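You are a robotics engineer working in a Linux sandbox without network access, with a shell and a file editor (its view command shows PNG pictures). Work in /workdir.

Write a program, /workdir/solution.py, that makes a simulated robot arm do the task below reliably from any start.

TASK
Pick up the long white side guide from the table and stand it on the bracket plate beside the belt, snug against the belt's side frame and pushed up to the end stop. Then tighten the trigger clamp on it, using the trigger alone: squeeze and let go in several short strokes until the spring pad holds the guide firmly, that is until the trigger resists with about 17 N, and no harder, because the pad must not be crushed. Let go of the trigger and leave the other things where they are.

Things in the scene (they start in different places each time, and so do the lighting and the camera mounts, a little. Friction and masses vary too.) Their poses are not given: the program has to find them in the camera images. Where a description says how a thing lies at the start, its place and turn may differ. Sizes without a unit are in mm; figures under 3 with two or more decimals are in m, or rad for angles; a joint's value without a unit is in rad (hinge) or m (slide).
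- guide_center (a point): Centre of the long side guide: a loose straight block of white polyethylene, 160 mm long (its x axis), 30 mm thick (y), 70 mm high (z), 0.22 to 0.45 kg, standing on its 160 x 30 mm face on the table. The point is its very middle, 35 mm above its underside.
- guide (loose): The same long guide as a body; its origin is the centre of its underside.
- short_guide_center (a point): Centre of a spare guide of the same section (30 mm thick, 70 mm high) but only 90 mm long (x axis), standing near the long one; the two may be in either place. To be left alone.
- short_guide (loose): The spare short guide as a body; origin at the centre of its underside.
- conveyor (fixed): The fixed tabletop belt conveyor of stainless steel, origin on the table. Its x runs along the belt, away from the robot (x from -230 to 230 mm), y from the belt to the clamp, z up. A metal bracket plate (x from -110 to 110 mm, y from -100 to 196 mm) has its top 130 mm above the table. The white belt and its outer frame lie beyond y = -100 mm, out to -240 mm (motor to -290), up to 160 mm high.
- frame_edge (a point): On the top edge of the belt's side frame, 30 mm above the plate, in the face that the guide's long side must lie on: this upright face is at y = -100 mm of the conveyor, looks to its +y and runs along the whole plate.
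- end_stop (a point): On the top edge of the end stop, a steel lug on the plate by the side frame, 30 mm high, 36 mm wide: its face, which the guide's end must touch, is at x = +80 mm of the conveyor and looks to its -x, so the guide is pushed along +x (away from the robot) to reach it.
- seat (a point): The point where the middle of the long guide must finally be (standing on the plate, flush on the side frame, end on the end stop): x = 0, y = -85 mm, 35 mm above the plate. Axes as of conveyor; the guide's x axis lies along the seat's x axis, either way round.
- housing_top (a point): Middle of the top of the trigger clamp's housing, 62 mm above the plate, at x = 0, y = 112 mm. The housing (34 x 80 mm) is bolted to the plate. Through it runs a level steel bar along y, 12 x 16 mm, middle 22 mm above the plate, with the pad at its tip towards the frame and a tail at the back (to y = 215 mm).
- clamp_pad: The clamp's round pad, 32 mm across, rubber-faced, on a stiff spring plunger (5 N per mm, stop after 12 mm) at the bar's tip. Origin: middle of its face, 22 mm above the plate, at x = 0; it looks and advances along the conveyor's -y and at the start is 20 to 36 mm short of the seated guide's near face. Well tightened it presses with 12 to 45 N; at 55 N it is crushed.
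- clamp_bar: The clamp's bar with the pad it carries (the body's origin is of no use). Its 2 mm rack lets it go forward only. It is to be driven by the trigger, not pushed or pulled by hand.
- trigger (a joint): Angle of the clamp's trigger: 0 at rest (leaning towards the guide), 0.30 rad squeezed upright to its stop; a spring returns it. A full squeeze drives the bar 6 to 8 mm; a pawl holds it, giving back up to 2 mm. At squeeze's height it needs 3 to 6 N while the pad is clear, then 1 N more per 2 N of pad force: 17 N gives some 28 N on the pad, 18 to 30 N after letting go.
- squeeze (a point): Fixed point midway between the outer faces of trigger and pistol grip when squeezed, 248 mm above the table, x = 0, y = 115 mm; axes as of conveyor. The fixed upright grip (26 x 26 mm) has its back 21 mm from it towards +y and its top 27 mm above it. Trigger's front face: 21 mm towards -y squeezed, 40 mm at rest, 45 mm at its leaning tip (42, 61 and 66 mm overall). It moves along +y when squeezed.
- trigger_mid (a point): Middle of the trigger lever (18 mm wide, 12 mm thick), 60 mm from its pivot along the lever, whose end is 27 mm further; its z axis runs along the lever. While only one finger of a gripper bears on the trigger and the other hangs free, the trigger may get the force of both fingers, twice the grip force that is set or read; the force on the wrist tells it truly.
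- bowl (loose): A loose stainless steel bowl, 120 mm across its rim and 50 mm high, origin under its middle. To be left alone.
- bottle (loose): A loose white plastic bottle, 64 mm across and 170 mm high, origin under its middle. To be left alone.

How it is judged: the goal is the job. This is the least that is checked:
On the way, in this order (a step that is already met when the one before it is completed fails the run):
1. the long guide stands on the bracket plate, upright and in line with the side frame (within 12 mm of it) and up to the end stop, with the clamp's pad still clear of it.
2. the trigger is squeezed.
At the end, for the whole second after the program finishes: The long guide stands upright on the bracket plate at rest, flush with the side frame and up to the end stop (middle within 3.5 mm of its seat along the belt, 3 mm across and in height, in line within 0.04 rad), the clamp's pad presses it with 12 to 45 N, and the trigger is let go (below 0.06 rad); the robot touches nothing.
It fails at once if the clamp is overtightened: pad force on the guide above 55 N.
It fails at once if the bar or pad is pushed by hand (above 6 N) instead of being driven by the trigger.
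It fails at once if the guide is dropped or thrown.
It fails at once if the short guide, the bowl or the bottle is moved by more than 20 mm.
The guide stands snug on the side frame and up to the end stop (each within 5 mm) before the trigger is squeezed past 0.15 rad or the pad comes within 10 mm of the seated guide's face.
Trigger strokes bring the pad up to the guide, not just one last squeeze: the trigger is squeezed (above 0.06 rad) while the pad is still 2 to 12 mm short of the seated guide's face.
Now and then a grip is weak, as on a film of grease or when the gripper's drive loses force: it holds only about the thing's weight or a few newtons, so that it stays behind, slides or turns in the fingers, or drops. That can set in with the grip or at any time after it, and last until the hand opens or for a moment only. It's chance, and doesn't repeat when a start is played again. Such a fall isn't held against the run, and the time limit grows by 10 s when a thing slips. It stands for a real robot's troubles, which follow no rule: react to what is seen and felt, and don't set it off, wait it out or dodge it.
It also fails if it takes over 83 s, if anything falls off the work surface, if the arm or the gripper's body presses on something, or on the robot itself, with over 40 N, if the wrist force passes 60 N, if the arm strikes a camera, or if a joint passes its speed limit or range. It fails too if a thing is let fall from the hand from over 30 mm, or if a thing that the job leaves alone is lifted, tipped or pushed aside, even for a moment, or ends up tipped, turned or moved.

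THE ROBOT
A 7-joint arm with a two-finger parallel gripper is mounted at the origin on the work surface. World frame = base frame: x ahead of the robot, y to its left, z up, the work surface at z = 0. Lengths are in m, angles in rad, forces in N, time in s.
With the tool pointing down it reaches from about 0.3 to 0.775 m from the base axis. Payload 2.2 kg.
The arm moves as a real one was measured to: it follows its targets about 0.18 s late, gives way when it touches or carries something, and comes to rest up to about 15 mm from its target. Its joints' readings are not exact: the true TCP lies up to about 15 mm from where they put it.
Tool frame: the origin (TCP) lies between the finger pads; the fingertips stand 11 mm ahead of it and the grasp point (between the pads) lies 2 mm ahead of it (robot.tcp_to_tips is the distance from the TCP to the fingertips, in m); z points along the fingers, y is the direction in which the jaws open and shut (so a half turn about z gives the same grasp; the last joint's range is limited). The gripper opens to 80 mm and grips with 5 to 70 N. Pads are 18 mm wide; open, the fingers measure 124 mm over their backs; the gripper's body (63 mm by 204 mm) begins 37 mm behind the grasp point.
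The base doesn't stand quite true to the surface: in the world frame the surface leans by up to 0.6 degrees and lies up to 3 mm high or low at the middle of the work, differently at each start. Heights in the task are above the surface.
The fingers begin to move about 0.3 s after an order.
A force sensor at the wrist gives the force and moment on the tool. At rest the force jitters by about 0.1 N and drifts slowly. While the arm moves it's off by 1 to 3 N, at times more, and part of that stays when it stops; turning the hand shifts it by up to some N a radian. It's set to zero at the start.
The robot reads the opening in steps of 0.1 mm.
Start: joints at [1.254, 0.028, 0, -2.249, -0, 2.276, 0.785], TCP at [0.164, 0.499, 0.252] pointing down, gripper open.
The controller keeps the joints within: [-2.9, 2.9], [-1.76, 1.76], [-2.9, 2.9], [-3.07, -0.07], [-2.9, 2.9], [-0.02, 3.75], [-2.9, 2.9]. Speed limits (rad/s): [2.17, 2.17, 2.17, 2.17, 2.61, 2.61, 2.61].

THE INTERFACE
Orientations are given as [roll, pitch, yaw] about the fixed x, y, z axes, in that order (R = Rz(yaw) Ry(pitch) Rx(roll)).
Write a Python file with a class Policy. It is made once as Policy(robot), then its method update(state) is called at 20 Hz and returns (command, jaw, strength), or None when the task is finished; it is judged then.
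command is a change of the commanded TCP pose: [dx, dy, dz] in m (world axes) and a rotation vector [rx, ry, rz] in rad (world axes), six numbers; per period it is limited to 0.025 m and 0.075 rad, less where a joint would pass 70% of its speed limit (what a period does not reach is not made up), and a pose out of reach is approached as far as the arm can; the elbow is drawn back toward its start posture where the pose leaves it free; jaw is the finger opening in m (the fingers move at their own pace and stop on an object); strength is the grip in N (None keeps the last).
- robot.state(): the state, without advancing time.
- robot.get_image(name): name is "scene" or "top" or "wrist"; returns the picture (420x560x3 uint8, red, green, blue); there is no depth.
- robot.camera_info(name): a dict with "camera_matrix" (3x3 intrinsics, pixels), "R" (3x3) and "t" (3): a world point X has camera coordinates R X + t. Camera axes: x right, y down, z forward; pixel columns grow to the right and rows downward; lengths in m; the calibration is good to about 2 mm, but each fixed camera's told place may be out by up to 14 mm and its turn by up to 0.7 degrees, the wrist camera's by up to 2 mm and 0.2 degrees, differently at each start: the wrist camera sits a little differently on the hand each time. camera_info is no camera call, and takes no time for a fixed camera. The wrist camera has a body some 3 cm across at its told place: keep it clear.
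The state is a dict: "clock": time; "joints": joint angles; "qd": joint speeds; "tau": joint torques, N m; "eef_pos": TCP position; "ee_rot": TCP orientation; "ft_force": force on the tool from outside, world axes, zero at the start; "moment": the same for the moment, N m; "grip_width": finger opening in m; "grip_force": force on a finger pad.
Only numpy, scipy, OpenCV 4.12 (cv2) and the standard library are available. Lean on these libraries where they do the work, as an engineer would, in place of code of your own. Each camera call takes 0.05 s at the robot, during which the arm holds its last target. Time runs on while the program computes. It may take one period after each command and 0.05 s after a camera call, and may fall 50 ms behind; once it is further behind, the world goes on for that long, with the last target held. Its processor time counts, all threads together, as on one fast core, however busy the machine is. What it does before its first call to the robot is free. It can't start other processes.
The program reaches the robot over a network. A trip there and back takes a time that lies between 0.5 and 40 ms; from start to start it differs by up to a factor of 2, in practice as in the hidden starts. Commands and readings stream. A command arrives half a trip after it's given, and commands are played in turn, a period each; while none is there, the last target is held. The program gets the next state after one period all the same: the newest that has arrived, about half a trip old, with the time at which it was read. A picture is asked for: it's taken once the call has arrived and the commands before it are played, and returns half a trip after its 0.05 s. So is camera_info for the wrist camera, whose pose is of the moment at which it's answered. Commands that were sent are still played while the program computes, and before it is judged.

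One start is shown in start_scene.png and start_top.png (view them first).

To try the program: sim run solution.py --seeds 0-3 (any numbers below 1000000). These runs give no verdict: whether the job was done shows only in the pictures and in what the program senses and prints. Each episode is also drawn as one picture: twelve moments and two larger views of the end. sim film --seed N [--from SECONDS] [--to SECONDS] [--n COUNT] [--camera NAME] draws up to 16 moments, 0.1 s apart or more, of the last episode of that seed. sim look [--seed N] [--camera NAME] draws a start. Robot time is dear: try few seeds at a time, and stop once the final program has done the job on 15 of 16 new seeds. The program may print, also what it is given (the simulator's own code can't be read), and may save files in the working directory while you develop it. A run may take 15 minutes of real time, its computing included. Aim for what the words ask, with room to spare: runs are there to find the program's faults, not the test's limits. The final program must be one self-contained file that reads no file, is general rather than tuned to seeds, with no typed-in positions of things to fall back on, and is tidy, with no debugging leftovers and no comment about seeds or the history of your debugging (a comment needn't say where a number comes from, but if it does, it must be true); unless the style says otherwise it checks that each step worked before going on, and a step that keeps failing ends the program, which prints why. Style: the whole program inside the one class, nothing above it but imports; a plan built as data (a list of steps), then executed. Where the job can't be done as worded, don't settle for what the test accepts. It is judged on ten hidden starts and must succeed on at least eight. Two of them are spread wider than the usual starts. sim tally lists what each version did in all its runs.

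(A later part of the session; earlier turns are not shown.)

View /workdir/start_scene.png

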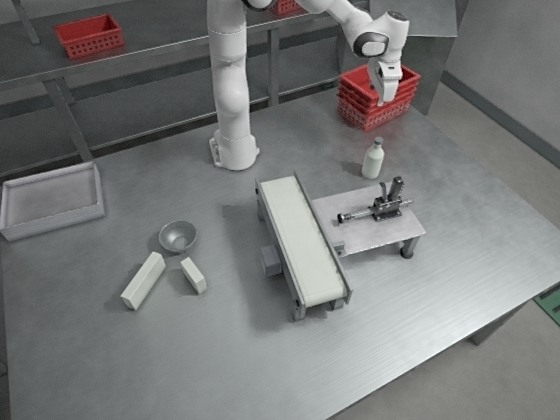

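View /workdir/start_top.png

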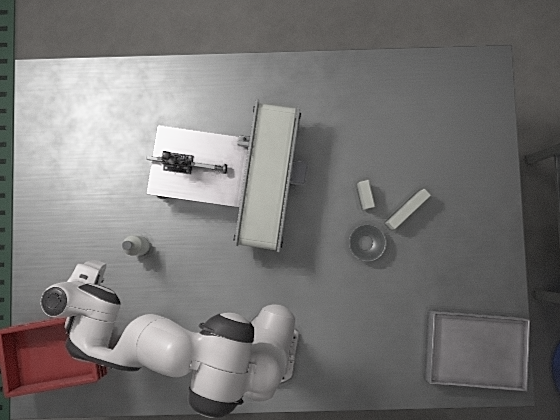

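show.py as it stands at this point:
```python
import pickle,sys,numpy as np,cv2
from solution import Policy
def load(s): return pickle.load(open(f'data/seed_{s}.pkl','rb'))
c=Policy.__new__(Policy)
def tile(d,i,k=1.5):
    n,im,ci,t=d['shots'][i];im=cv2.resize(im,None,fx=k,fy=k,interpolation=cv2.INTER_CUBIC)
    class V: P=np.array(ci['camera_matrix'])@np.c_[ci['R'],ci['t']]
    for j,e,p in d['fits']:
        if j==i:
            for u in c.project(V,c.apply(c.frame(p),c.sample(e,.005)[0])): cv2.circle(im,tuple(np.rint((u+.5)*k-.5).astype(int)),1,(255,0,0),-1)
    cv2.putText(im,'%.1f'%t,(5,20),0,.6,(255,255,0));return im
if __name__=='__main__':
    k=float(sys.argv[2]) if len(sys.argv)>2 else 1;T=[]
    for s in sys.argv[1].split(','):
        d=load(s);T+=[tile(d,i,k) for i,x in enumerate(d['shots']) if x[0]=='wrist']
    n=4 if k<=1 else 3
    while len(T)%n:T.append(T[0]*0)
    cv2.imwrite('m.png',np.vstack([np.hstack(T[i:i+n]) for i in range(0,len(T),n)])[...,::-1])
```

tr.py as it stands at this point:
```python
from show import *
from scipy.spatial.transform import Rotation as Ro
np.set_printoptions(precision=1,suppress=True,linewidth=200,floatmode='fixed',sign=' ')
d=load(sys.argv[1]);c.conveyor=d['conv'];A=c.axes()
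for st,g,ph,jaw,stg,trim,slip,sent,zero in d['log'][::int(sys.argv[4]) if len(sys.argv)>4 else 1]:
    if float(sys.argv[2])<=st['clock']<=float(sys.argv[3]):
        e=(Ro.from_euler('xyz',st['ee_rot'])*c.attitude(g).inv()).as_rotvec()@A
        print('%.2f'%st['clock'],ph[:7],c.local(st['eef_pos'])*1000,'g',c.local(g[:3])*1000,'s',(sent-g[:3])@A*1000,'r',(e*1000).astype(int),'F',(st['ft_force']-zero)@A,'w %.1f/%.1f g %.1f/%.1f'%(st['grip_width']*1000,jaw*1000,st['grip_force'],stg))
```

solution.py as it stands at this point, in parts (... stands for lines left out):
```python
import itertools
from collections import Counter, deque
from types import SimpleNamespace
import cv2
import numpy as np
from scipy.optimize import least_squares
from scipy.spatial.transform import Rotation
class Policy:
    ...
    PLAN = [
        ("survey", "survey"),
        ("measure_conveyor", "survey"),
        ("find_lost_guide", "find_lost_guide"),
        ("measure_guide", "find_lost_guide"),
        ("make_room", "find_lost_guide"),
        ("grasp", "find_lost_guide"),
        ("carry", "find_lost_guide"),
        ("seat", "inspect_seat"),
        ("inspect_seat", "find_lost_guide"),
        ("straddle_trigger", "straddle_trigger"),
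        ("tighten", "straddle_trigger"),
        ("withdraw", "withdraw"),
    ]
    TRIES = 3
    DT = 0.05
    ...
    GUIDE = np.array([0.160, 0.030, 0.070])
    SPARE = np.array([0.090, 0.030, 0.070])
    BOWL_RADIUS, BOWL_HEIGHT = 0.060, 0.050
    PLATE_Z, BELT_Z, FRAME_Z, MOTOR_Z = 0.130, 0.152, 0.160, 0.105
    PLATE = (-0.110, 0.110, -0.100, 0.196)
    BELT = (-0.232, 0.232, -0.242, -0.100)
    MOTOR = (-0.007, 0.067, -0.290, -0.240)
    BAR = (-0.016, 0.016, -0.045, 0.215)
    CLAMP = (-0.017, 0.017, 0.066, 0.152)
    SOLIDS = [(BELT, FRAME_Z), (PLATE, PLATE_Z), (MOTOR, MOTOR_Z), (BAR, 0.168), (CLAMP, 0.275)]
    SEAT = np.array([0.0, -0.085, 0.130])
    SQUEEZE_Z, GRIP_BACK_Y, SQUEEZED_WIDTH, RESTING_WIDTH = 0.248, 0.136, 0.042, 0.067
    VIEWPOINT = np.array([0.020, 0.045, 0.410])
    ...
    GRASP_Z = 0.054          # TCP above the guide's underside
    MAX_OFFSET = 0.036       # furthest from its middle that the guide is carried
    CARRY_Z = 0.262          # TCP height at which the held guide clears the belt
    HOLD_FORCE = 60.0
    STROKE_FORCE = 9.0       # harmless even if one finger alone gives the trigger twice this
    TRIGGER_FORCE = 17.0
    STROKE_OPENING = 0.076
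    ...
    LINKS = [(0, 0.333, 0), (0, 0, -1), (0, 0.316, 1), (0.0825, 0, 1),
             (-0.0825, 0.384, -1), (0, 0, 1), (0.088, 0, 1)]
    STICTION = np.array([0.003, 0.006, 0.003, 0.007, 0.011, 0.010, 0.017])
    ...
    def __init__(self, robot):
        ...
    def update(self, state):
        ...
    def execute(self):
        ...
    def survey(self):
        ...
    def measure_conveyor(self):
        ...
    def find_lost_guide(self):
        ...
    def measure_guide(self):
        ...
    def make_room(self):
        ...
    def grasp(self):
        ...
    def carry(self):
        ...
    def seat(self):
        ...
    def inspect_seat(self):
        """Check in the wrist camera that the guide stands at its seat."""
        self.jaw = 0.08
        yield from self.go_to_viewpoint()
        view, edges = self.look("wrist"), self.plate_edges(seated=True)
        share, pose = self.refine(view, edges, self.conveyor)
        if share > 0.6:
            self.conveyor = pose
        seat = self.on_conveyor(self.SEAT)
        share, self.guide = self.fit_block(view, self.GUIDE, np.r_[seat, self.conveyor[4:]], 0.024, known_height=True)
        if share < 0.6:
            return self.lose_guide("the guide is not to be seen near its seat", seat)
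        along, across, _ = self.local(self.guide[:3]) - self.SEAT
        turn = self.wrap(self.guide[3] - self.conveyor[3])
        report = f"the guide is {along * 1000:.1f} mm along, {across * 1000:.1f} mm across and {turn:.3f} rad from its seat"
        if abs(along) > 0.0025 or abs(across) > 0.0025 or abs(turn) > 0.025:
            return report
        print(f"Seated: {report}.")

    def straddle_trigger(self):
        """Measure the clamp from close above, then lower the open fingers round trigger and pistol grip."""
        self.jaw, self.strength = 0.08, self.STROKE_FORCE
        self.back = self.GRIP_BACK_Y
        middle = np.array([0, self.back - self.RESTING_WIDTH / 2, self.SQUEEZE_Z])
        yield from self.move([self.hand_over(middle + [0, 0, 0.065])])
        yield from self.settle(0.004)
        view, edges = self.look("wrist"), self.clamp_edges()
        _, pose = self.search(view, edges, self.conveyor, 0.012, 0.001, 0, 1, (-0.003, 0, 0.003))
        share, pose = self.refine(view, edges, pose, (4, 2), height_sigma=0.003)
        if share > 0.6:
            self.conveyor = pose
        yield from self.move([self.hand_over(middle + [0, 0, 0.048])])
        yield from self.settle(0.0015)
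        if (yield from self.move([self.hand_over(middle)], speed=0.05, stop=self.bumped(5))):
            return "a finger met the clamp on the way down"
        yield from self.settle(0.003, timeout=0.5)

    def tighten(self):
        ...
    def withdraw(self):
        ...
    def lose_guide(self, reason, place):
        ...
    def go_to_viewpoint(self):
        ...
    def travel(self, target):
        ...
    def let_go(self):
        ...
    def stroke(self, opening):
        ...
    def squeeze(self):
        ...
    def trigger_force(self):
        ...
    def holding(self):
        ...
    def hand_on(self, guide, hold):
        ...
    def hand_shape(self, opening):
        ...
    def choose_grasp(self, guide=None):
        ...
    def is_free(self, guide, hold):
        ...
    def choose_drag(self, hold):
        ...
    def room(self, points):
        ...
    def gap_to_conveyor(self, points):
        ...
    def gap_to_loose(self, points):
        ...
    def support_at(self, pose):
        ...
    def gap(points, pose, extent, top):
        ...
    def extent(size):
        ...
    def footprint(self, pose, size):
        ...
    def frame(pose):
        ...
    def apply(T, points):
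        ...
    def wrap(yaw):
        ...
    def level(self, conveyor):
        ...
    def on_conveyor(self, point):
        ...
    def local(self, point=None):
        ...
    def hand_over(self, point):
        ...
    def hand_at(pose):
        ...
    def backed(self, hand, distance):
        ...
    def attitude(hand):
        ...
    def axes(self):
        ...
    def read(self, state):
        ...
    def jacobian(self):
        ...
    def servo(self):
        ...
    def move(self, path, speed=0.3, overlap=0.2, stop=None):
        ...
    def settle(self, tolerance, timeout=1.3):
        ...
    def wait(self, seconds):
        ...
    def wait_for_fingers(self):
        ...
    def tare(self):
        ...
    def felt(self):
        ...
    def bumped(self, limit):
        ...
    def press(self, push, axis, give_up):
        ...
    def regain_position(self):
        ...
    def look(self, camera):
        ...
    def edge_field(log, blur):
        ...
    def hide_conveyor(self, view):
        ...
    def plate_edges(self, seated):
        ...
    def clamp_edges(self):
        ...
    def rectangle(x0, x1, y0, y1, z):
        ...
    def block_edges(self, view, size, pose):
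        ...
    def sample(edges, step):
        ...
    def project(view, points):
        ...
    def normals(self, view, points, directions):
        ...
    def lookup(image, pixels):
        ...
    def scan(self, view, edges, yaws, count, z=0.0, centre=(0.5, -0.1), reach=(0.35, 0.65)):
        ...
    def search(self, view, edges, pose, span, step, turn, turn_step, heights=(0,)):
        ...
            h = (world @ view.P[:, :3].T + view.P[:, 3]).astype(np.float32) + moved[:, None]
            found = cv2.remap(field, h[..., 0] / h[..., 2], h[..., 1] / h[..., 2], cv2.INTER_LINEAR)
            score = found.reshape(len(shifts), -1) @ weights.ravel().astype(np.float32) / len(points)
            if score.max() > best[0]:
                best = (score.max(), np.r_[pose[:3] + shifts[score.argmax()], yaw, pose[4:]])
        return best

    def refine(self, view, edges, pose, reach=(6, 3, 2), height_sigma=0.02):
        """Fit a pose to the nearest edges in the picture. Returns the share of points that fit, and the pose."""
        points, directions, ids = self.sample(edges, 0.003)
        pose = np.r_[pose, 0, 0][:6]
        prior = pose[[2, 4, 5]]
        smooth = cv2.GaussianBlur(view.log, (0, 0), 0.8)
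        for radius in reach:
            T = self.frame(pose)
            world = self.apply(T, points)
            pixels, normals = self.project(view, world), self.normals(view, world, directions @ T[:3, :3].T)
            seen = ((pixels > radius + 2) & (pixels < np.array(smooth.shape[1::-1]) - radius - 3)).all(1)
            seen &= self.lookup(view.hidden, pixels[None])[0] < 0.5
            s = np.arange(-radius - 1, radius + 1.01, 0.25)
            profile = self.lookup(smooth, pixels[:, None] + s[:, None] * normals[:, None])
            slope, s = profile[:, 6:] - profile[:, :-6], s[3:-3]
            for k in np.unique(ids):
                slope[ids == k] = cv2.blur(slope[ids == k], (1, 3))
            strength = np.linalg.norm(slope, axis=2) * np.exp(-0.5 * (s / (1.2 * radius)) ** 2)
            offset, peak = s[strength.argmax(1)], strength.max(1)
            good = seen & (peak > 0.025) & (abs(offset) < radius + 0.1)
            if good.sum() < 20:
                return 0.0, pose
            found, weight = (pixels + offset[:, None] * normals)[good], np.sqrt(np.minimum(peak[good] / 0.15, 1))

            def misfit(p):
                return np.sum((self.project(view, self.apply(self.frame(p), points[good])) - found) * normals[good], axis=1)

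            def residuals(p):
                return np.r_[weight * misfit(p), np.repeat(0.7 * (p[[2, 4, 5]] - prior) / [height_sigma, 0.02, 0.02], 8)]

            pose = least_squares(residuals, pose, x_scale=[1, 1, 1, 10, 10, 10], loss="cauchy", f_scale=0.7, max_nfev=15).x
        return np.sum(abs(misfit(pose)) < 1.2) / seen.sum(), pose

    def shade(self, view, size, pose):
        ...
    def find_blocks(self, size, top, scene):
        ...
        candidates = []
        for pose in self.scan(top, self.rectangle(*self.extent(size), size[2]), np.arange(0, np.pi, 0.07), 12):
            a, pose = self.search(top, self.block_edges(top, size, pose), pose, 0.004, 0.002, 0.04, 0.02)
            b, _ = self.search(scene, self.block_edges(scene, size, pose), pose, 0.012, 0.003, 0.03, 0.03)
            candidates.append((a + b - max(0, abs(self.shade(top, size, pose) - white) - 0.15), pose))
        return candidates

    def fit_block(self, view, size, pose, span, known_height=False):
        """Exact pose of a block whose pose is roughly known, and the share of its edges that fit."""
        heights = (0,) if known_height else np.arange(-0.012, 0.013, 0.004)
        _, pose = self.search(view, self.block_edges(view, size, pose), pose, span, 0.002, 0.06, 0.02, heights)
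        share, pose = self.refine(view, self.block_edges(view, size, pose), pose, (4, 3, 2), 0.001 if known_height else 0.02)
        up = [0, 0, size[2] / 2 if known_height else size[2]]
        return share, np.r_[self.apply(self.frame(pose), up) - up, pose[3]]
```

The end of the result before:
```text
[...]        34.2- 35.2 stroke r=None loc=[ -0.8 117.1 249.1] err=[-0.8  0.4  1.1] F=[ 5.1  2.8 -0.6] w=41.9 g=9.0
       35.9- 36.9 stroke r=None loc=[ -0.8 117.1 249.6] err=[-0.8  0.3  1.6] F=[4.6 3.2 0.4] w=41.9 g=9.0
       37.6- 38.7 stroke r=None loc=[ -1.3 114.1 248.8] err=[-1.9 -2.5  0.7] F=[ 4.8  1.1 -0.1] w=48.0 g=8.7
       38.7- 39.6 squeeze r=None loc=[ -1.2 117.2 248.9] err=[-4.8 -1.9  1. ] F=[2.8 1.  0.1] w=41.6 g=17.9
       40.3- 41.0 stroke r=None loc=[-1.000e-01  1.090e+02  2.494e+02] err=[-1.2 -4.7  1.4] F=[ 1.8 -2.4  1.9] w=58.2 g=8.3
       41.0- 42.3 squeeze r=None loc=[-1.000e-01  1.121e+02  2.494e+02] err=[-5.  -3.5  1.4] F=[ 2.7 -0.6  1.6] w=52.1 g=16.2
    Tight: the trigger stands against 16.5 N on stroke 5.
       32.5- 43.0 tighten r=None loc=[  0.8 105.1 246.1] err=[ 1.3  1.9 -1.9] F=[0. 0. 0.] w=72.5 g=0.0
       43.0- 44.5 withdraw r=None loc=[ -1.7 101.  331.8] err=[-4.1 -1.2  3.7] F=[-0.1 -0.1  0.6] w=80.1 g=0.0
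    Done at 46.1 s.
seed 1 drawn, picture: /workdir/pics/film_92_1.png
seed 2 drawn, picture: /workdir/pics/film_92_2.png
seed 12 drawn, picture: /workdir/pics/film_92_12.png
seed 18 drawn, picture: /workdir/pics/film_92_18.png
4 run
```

```bash
cd /workdir; cat > show2.py <<'E'
from show import *
T=[]
for s,i in (1,4),(1,5),(12,4),(12,5),(12,6),(12,-2),(18,4),(18,-2),(18,-1):
    d=load(s);T.append(tile(d,i%len(d['shots']),2)[:660,130:1100])
cv2.imwrite('m.png',np.vstack([np.hstack(T[i:i+3]) for i in range(0,9,3)])[...,::-1])
E
python3 show2.py; python3 tr.py 12 19 23.4 2
```

View /workdir/m.png

```text
19.00 press [-17.7 -76.6 185.0] g [-18.5 -76.4 177.9] s [ 2.7 -0.9  5.7] r [ 2 -6 -1] F [-0.8 -0.4  3.9] w 29.7/0.0 g 59.7/60.0
19.10 press [-17.7 -76.6 185.0] g [-18.5 -76.4 177.5] s [ 2.7 -0.8  5.9] r [ 2 -7 -1] F [-1.0 -0.5  4.1] w 29.7/0.0 g 59.7/60.0
19.20 press [-17.6 -76.5 184.9] g [-18.5 -78.4 177.5] s [ 3.4 -5.0  7.1] r [ 2 -7 -1] F [-1.0 -0.4  4.3] w 29.7/0.0 g 59.7/60.0
19.30 press [-17.6 -76.7 184.9] g [-18.5 -80.4 177.6] s [ 3.6 -5.3  9.1] r [ 2 -7 -1] F [-0.6  0.7  4.2] w 29.7/0.0 g 59.6/60.0
19.40 press [-17.1 -78.0 184.9] g [-18.5 -82.4 177.6] s [ 3.6 -5.2 11.0] r [ 1 -7 -3] F [ 0.1  0.8  3.9] w 29.7/0.0 g 59.6/60.0
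19.50 press [-16.4 -80.2 184.9] g [-18.6 -84.4 177.5] s [ 3.2 -5.1 11.0] r [ 1 -8 -8] F [-0.3  0.3  3.5] w 29.7/0.0 g 59.6/60.0
19.60 press [-15.8 -82.1 184.8] g [-18.6 -86.4 177.4] s [ 2.8 -5.0 11.0] r [ 0 -8 -9] F [-0.3  0.8  3.4] w 29.7/0.0 g 59.6/60.0
19.70 press [-15.4 -83.1 184.8] g [-18.6 -88.4 177.4] s [ 2.3 -4.9 10.9] r [ 0 -8 -5] F [-1.4  1.6  4.1] w 29.7/0.0 g 59.6/60.0
19.80 press [-15.3 -83.4 184.8] g [-18.6 -90.3 177.5] s [ 1.6 -4.9 10.7] r [ 0 -8 -2] F [-1.4  2.1  4.2] w 29.7/0.0 g 59.6/60.0
19.90 press [-15.2 -83.7 184.8] g [-18.6 -91.9 177.6] s [ 0.8 -4.9 10.6] r [ 0 -8  0] F [-1.8  3.1  4.5] w 29.7/0.0 g 59.6/60.0
20.00 press [-15.2 -84.0 184.8] g [-18.6 -93.2 177.8] s [-0.2 -5.0 10.3] r [ 0 -8  3] F [-2.2  4.0  4.8] w 29.7/0.0 g 59.6/60.0
20.10 press [-15.2 -84.0 184.8] g [-18.6 -94.3 178.1] s [-1.4 -5.1 10.0] r [ 0 -8  3] F [-2.2  4.7  5.2] w 29.7/0.0 g 59.6/60.0
20.20 press [-15.2 -84.1 184.8] g [-18.6 -95.1 178.6] s [-2.2 -5.1  9.8] r [ 0 -8  3] F [-1.9  5.1  5.3] w 29.6/0.0 g 59.5/60.0
20.30 press [-15.2 -84.1 184.8] g [-18.6 -95.8 179.0] s [-2.7 -4.9  9.8] r [ 0 -8  3] F [-1.5  5.7  5.1] w 29.6/0.0 g 59.5/60.0
20.40 press [-15.2 -84.1 184.8] g [-17.6 -95.6 179.3] s [ 0.6 -3.7 10.7] r [ 0 -8  3] F [-1.2  6.1  4.7] w 29.6/0.0 g 59.5/60.0
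20.50 press [-15.2 -84.1 184.8] g [-15.6 -94.9 179.5] s [ 1.3 -3.1  9.3] r [ 0 -8  3] F [-0.7  6.4  4.3] w 29.6/0.0 g 59.5/60.0
20.60 press [-15.2 -84.1 184.8] g [-13.5 -94.1 179.6] s [ 1.2 -2.7  9.3] r [ 0 -8  2] F [-1.1  6.2  4.5] w 29.6/0.0 g 59.5/60.0
20.70 press [-15.2 -84.1 184.8] g [-11.5 -93.4 179.7] s [ 1.1 -2.5  9.3] r [ 0 -8  2] F [-1.0  5.7  4.5] w 29.6/0.0 g 59.6/60.0
20.80 press [-15.2 -84.1 184.8] g [ -9.5 -92.8 179.8] s [ 1.1 -2.6  9.3] r [ 0 -8  2] F [-1.4  5.4  3.8] w 29.6/0.0 g 59.5/60.0
20.90 press [-15.0 -84.1 185.0] g [ -7.5 -92.3 179.7] s [ 1.2 -2.9  9.3] r [ 0 -8  2] F [-1.8  5.2  3.5] w 29.6/0.0 g 59.5/60.0
21.00 press [-14.7 -84.1 185.2] g [ -5.5 -91.8 179.3] s [ 1.3 -3.0  9.3] r [ 0 -8  2] F [-1.2  5.6  2.3] w 29.6/0.0 g 59.6/60.0
21.10 press [-14.4 -84.1 185.4] g [ -3.5 -91.3 178.8] s [ 1.3 -3.1  9.3] r [ 0 -7  2] F [-2.3  5.4  3.1] w 29.7/0.0 g 59.6/60.0
21.20 press [-13.6 -84.1 185.5] g [ -1.6 -90.9 178.3] s [ 1.4 -3.3  9.3] r [ 0 -5  1] F [-2.3  5.0  2.9] w 29.7/0.0 g 59.6/60.0
21.30 press [-12.1 -84.0 185.6] g [  0.4 -90.6 177.9] s [ 1.5 -3.7  9.3] r [ 0 -4  0] F [-2.1  4.7  3.3] w 29.7/0.0 g 59.6/60.0
21.40 press [-10.0 -84.0 185.5] g [  2.4 -90.4 177.8] s [ 1.5 -3.7  9.2] r [ 0 -4  0] F [-2.2  5.1  4.0] w 29.7/0.0 g 59.6/60.0
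21.50 press [ -8.6 -84.1 185.3] g [  4.4 -90.1 177.8] s [ 1.4 -3.7  9.2] r [ 0 -1  0] F [-5.0  4.2  5.3] w 29.7/0.0 g 59.6/60.0
21.60 press [ -8.4 -84.1 185.6] g [  5.9 -90.1 178.0] s [ 1.4 -3.7  9.2] r [-2  1  0] F [-5.9  3.5  4.6] w 29.7/0.0 g 59.5/60.0
21.70 press [ -8.3 -84.1 185.8] g [  7.0 -90.2 178.3] s [ 1.4 -3.6  9.3] r [-2  4  1] F [-6.9  3.5  5.2] w 29.7/0.0 g 59.5/60.0
21.80 press [ -8.2 -84.1 186.0] g [  7.7 -90.4 178.7] s [ 1.4 -3.6  9.3] r [-3  7  1] F [-7.5  3.5  5.4] w 29.7/0.0 g 59.5/60.0
21.90 let_go [ -8.1 -84.1 186.2] g [ -8.1 -84.1 186.1] s [-3.3  0.7  9.0] r [-3  9  1] F [-7.9  3.8  5.4] w 29.7/0.0 g 59.5/60.0
22.00 let_go [ -8.3 -83.6 186.3] g [ -8.1 -84.1 186.1] s [-1.4 -0.3  8.0] r [-2 10  1] F [-2.1 -0.2  3.7] w 29.7/0.0 g 59.7/60.0
22.10 let_go [ -8.3 -83.4 186.4] g [ -8.1 -84.1 186.1] s [-0.4 -0.8  7.5] r [-2 10 -1] F [-0.8  0.2  2.8] w 29.7/50.0 g 59.6/60.0
22.20 let_go [ -8.3 -83.4 186.4] g [ -8.1 -84.1 186.1] s [-0.3 -1.2  7.4] r [-3 10 -1] F [-1.3  0.6  3.4] w 29.7/50.0 g 59.6/60.0
22.30 let_go [ -8.3 -83.4 186.3] g [ -8.1 -84.1 186.1] s [-0.1 -1.5  7.4] r [-3 10 -1] F [-1.3  0.8  3.4] w 29.7/50.0 g 59.6/60.0
22.40 let_go [ -8.3 -83.4 186.3] g [ -8.1 -84.1 186.1] s [ 0.6 -1.6  8.3] r [-3 10 -1] F [-0.3  0.1  3.7] w 30.9/50.0 g 0.0/60.0
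22.50 let_go [ -7.8 -84.6 186.8] g [ -8.1 -84.1 186.1] s [ 0.7 -1.5  8.8] r [-3  9 -3] F [-0.4 -0.4  3.9] w 38.9/50.0 g 0.0/60.0
22.60 let_go [ -6.8 -85.8 187.7] g [ -8.1 -84.1 186.1] s [ 0.5 -0.7  8.9] r [-2  6 -6] F [ 0.4 -0.5  4.4] w 47.7/50.0 g 0.0/60.0
22.70 let_go [ -6.2 -86.3 188.6] g [ -8.1 -84.1 186.1] s [ 0.0  0.4  8.6] r [-2  3 -7] F [-0.1  0.0  3.9] w 49.7/50.0 g 0.0/60.0
22.80 let_go [ -5.8 -85.9 189.2] g [ -8.1 -84.1 186.1] s [-0.6  1.5  8.0] r [-1  1 -7] F [-0.1 -0.4  4.4] w 50.0/50.0 g 0.0/60.0
22.90 let_go [ -5.8 -84.9 189.4] g [ -8.0 -84.1 190.5] s [-2.9  1.1  9.0] r [-1  0 -5] F [ 0.2 -0.2  4.1] w 50.0/50.0 g 0.0/60.0
23.00 let_go [ -6.1 -83.6 189.5] g [ -7.7 -84.2 201.2] s [  1.2   2.2  12.9] r [ 0  0 -2] F [ 0.6 -0.3  4.4] w 50.0/50.0 g 0.0/60.0
23.10 let_go [ -6.0 -82.6 190.9] g [ -7.4 -84.3 214.5] s [  1.1   1.8  12.9] r [ 0 -3 -1] F [-0.4  0.0  3.9] w 50.0/50.0 g 0.0/60.0
23.20 let_go [ -5.0 -82.0 197.1] g [ -7.1 -84.4 227.0] s [  1.1   1.5  13.0] r [  1 -10   0] F [-0.4 -0.4  4.1] w 50.0/50.0 g 0.0/60.0
23.30 let_go [ -4.1 -82.1 208.7] g [ -6.9 -84.4 235.0] s [  0.9   1.3  13.2] r [  1 -13   0] F [ 0.4  0.2  4.8] w 50.0/50.0 g 0.0/60.0
23.40 inspect [ -3.5 -82.3 223.3] g [ -6.8 -84.4 237.4] s [  0.6   1.1  13.4] r [  1 -15   0] F [-0.9  0.5  4.2] w 50.0/80.0 g 0.0/60.0
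```

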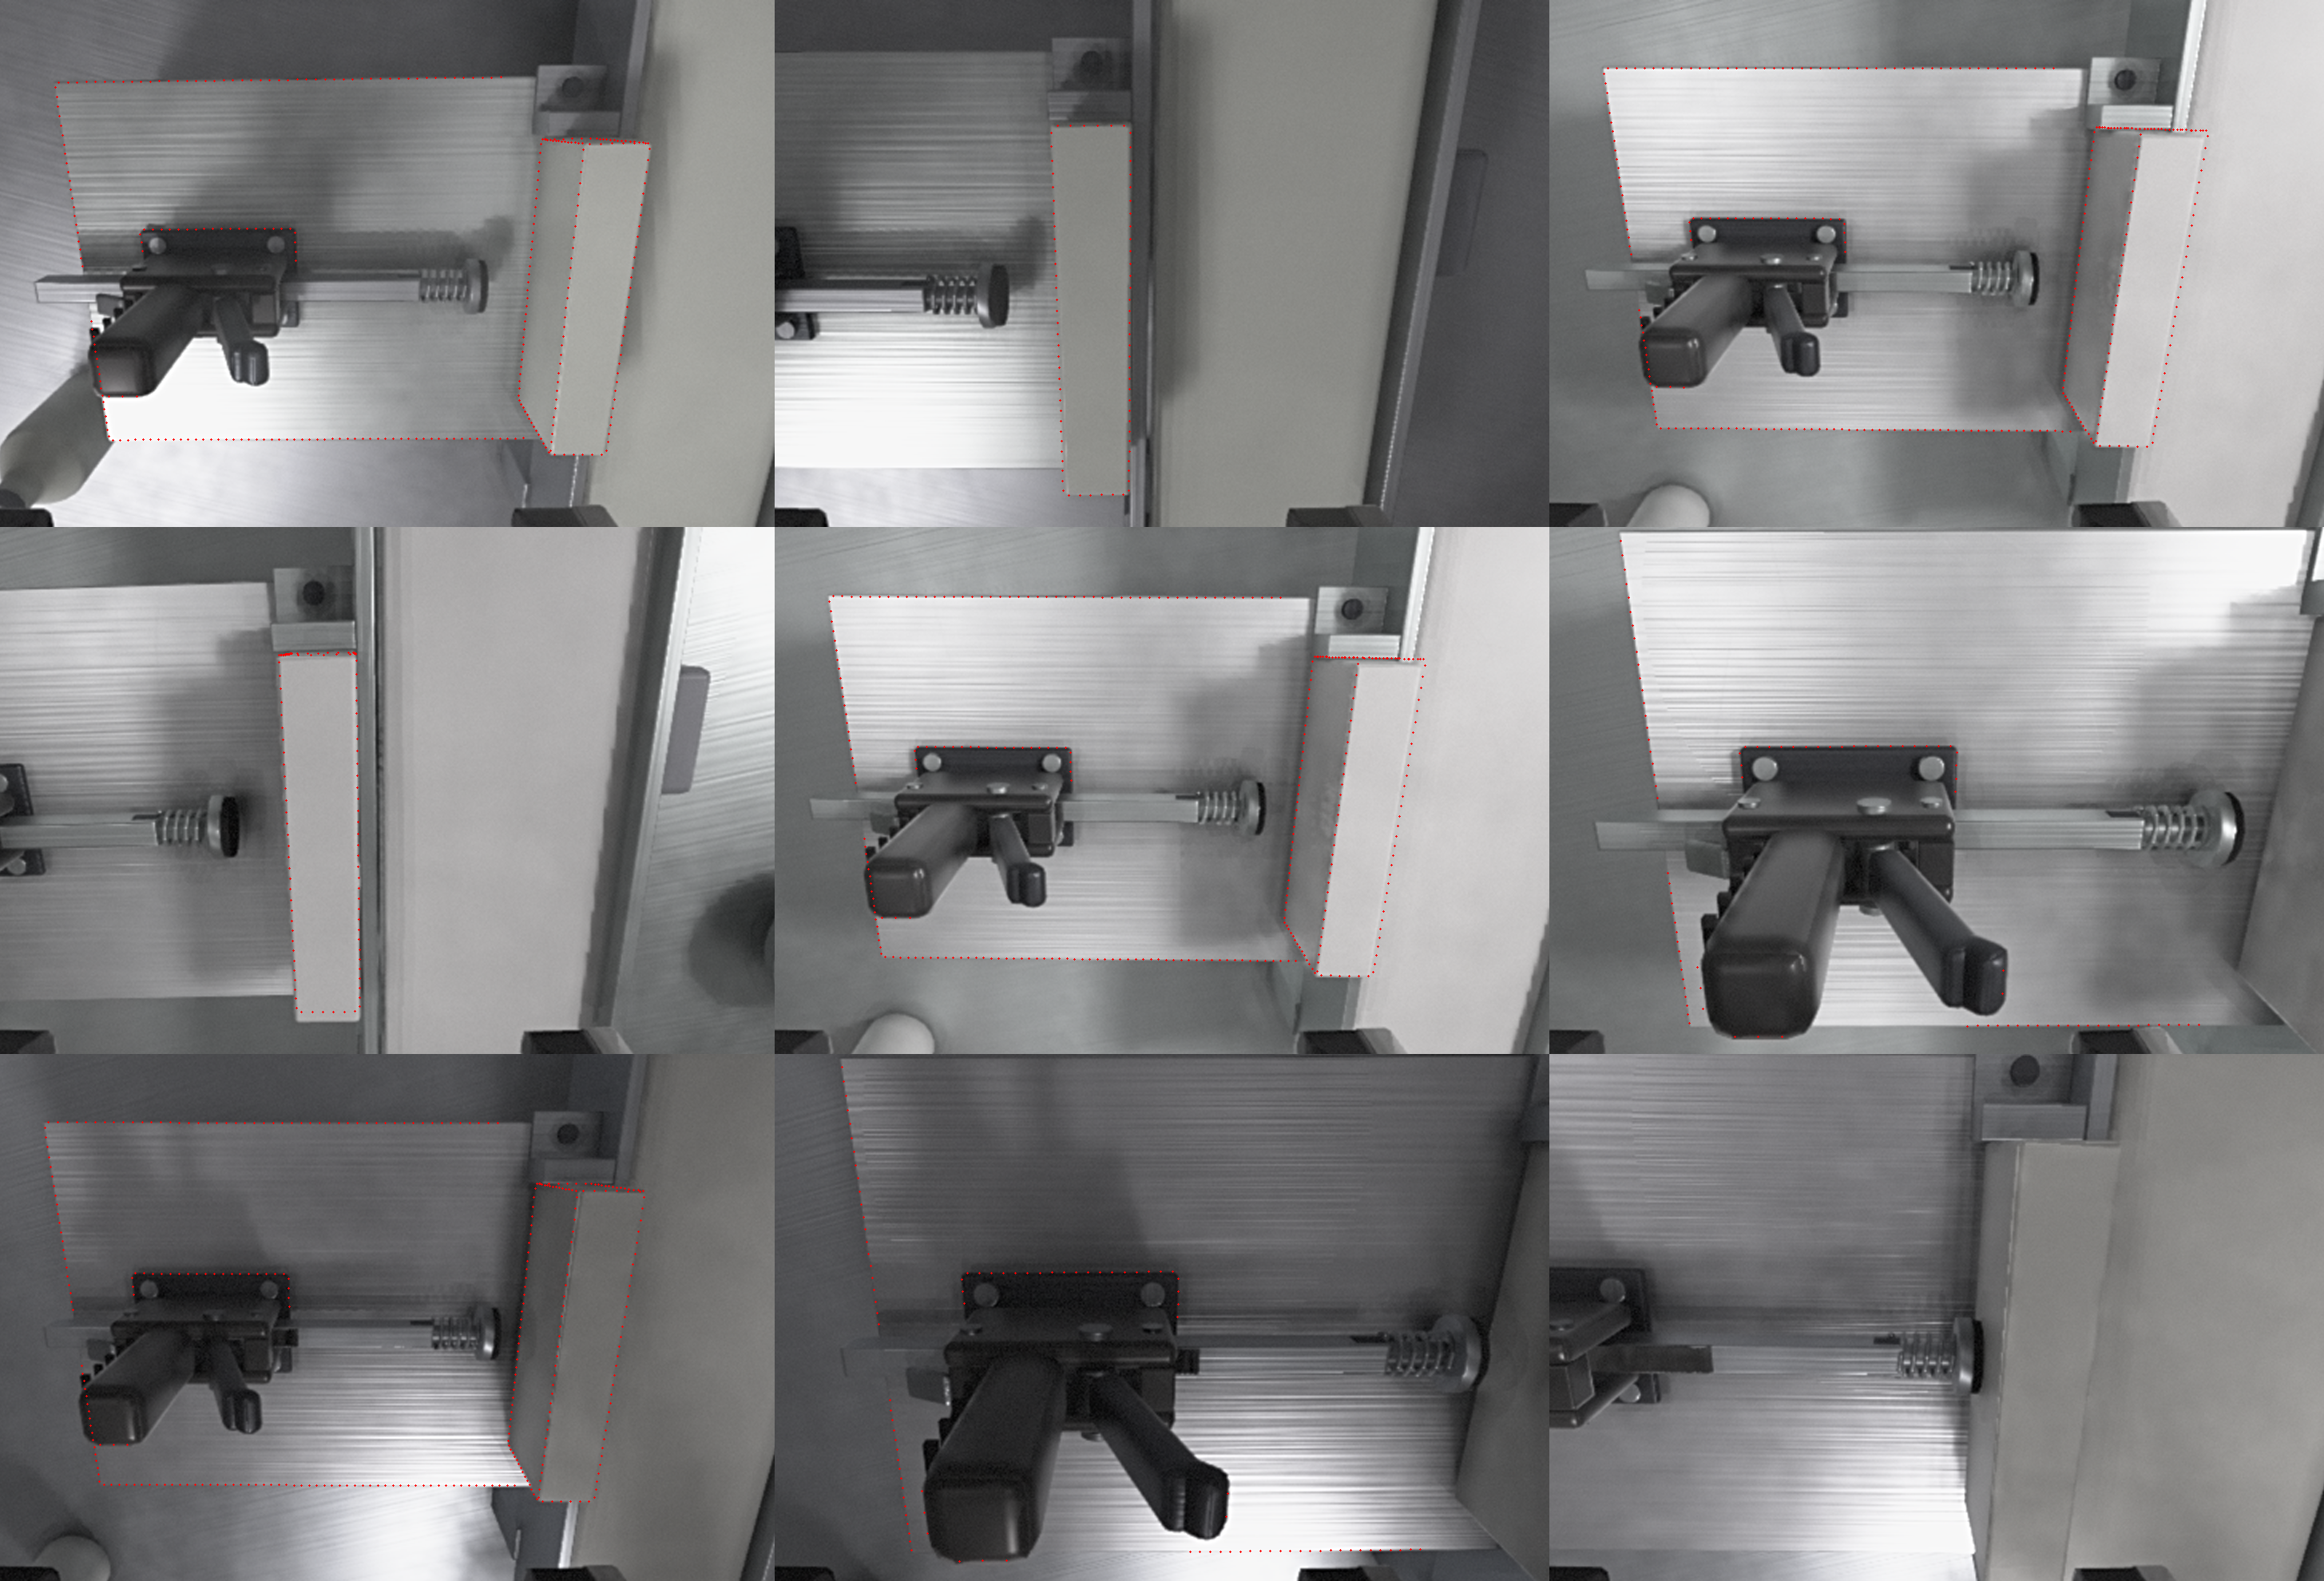

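```bash
cd /workdir; python3 - <<'E'
s=open('solution.py').read()
def rep(a,b):
    global s
    assert a in s,a
    s=s.replace(a,b)
rep("reach=(6, 3, 2), height_sigma=0.02):","reach=(6, 3, 2), sigma=(0.02, 0.02, 0.02)):")
rep('''        """Fit a pose to the nearest edges in the picture. Returns the share of points that fit, and the pose."""''',
'''        """Fit a pose to the nearest edges, keeping height, roll and pitch within about sigma.

        Returns the share of the points that fit, and the pose.
        """''')
rep("np.repeat(0.7 * (p[[2, 4, 5]] - prior) / [height_sigma, 0.02, 0.02], 8)]","np.repeat(0.2 * (p[[2, 4, 5]] - prior) / sigma, 100)]")
rep("(4, 2), height_sigma=0.003)","(4, 2), (0.003, 0.01, 0.01))")
i=s.index("    def fit_block")
s=s[:i]+'''    def fit_block(self, view, size, pose, span, known_height=False):
        """Exact pose of a block that stands level with the conveyor, and the share of its edges that fit."""
        tilt = (Rotation.from_euler("z", self.conveyor[3] - pose[3]) * Rotation.from_euler("xy", self.conveyor[4:])).as_rotvec()
        pose = np.r_[pose[:4], tilt[:2] if known_height else (0, 0)]
        heights, sigma = ((0,), (0.0003, 0.001, 0.001)) if known_height else ((-0.008, -0.004, 0, 0.004), (0.01, 0.02, 0.02))
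        _, pose = self.search(view, self.block_edges(view, size, pose), pose, span, 0.002, 0.06, 0.02, heights)
        share, pose = self.refine(view, self.block_edges(view, size, pose), pose, (4, 3, 2), sigma)
        up = [0, 0, 0 if known_height else size[2]]
        return share, np.r_[self.apply(self.frame(pose), up) - up, pose[3]]
'''
rep('''        tilt = (Rotation.from_euler("z", self.conveyor[3] - pose[3]) * Rotation.from_euler("xy", self.conveyor[4:])).as_rotvec()''',
'''        tilt = Rotation.from_euler("z", self.conveyor[3] - pose[3]).apply([*self.conveyor[4:], 0])''')
rep("np.r_[seat, self.conveyor[4:]], 0.024","seat, 0.024")
open('solution.py','w').write(s)
E
cat > t6.py <<'E'
from show import *
np.set_printoptions(precision=1,suppress=True)
class R:
    def get_image(s,n): return s.x[1]
    def camera_info(s,n): return s.x[2]
c.robot=R();T=[]
def view(d,i): c.robot.x=d['shots'][i];return c.look('wrist')
def strip(d,i,conv):
    v=view(d,i);res=.0001
    H=v.P@c.frame(conv)@np.array([[0,-res,.02],[-res,0,.02],[0,0,.155],[0,0,1]])
    im=cv2.warpPerspective(d['shots'][i][1],H,(1000,400),flags=cv2.INTER_CUBIC|cv2.WARP_INVERSE_MAP);im=(255*(im/255.)**.7).astype(np.uint8)[80:320]
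    for u in range(0,1000,50): im[::4,u]=(255,0,0);cv2.putText(im,str(20-u//10),(u+1,12),0,.4,(255,255,0))
    return im
for s in sys.argv[1].split(','):
    d=load(s);first=None
    for j,e,p in d['fits']:
        if len(e)==10 and abs(e[0][0][0]+.11)<1e-6 and first is None: first=(j,p)
        if len(e)==8 and abs(e[0][0][0]+.11)<1e-6:
            c.conveyor=p;v=view(d,j);sh,g=c.fit_block(v,c.GUIDE,c.on_conveyor(c.SEAT),.024,True)
            print(s,j,round(sh,2),(c.local(g[:3])-c.SEAT)*1000,round(g[3]-p[3],3))
    T.append(np.hstack([strip(d,*first),strip(d,len(d['shots'])-1,d['conv'])]))
cv2.imwrite('m.png',np.vstack(T)[...,::-1])
E
python3 t6.py 1,2,3,12,18
```

View /workdir/m.png

```text
1 4 0.78 [-2.1 -1.7 -0.1] 0.003
1 6 0.79 [-1.8 -1.5 -0.1] 0.003
2 4 0.95 [-1.2 -0.5 -0.1] -0.006
3 4 0.92 [-0.  -1.1 -0.1] -0.001
12 4 0.84 [-0.3 -1.5 -0. ] -0.018
12 6 0.83 [0.1 2.3 0. ] -0.007
12 8 0.86 [-0.1 -2.6 -0. ] -0.008
18 4 0.78 [-0.5 -0.3 -0. ] 0.0
```

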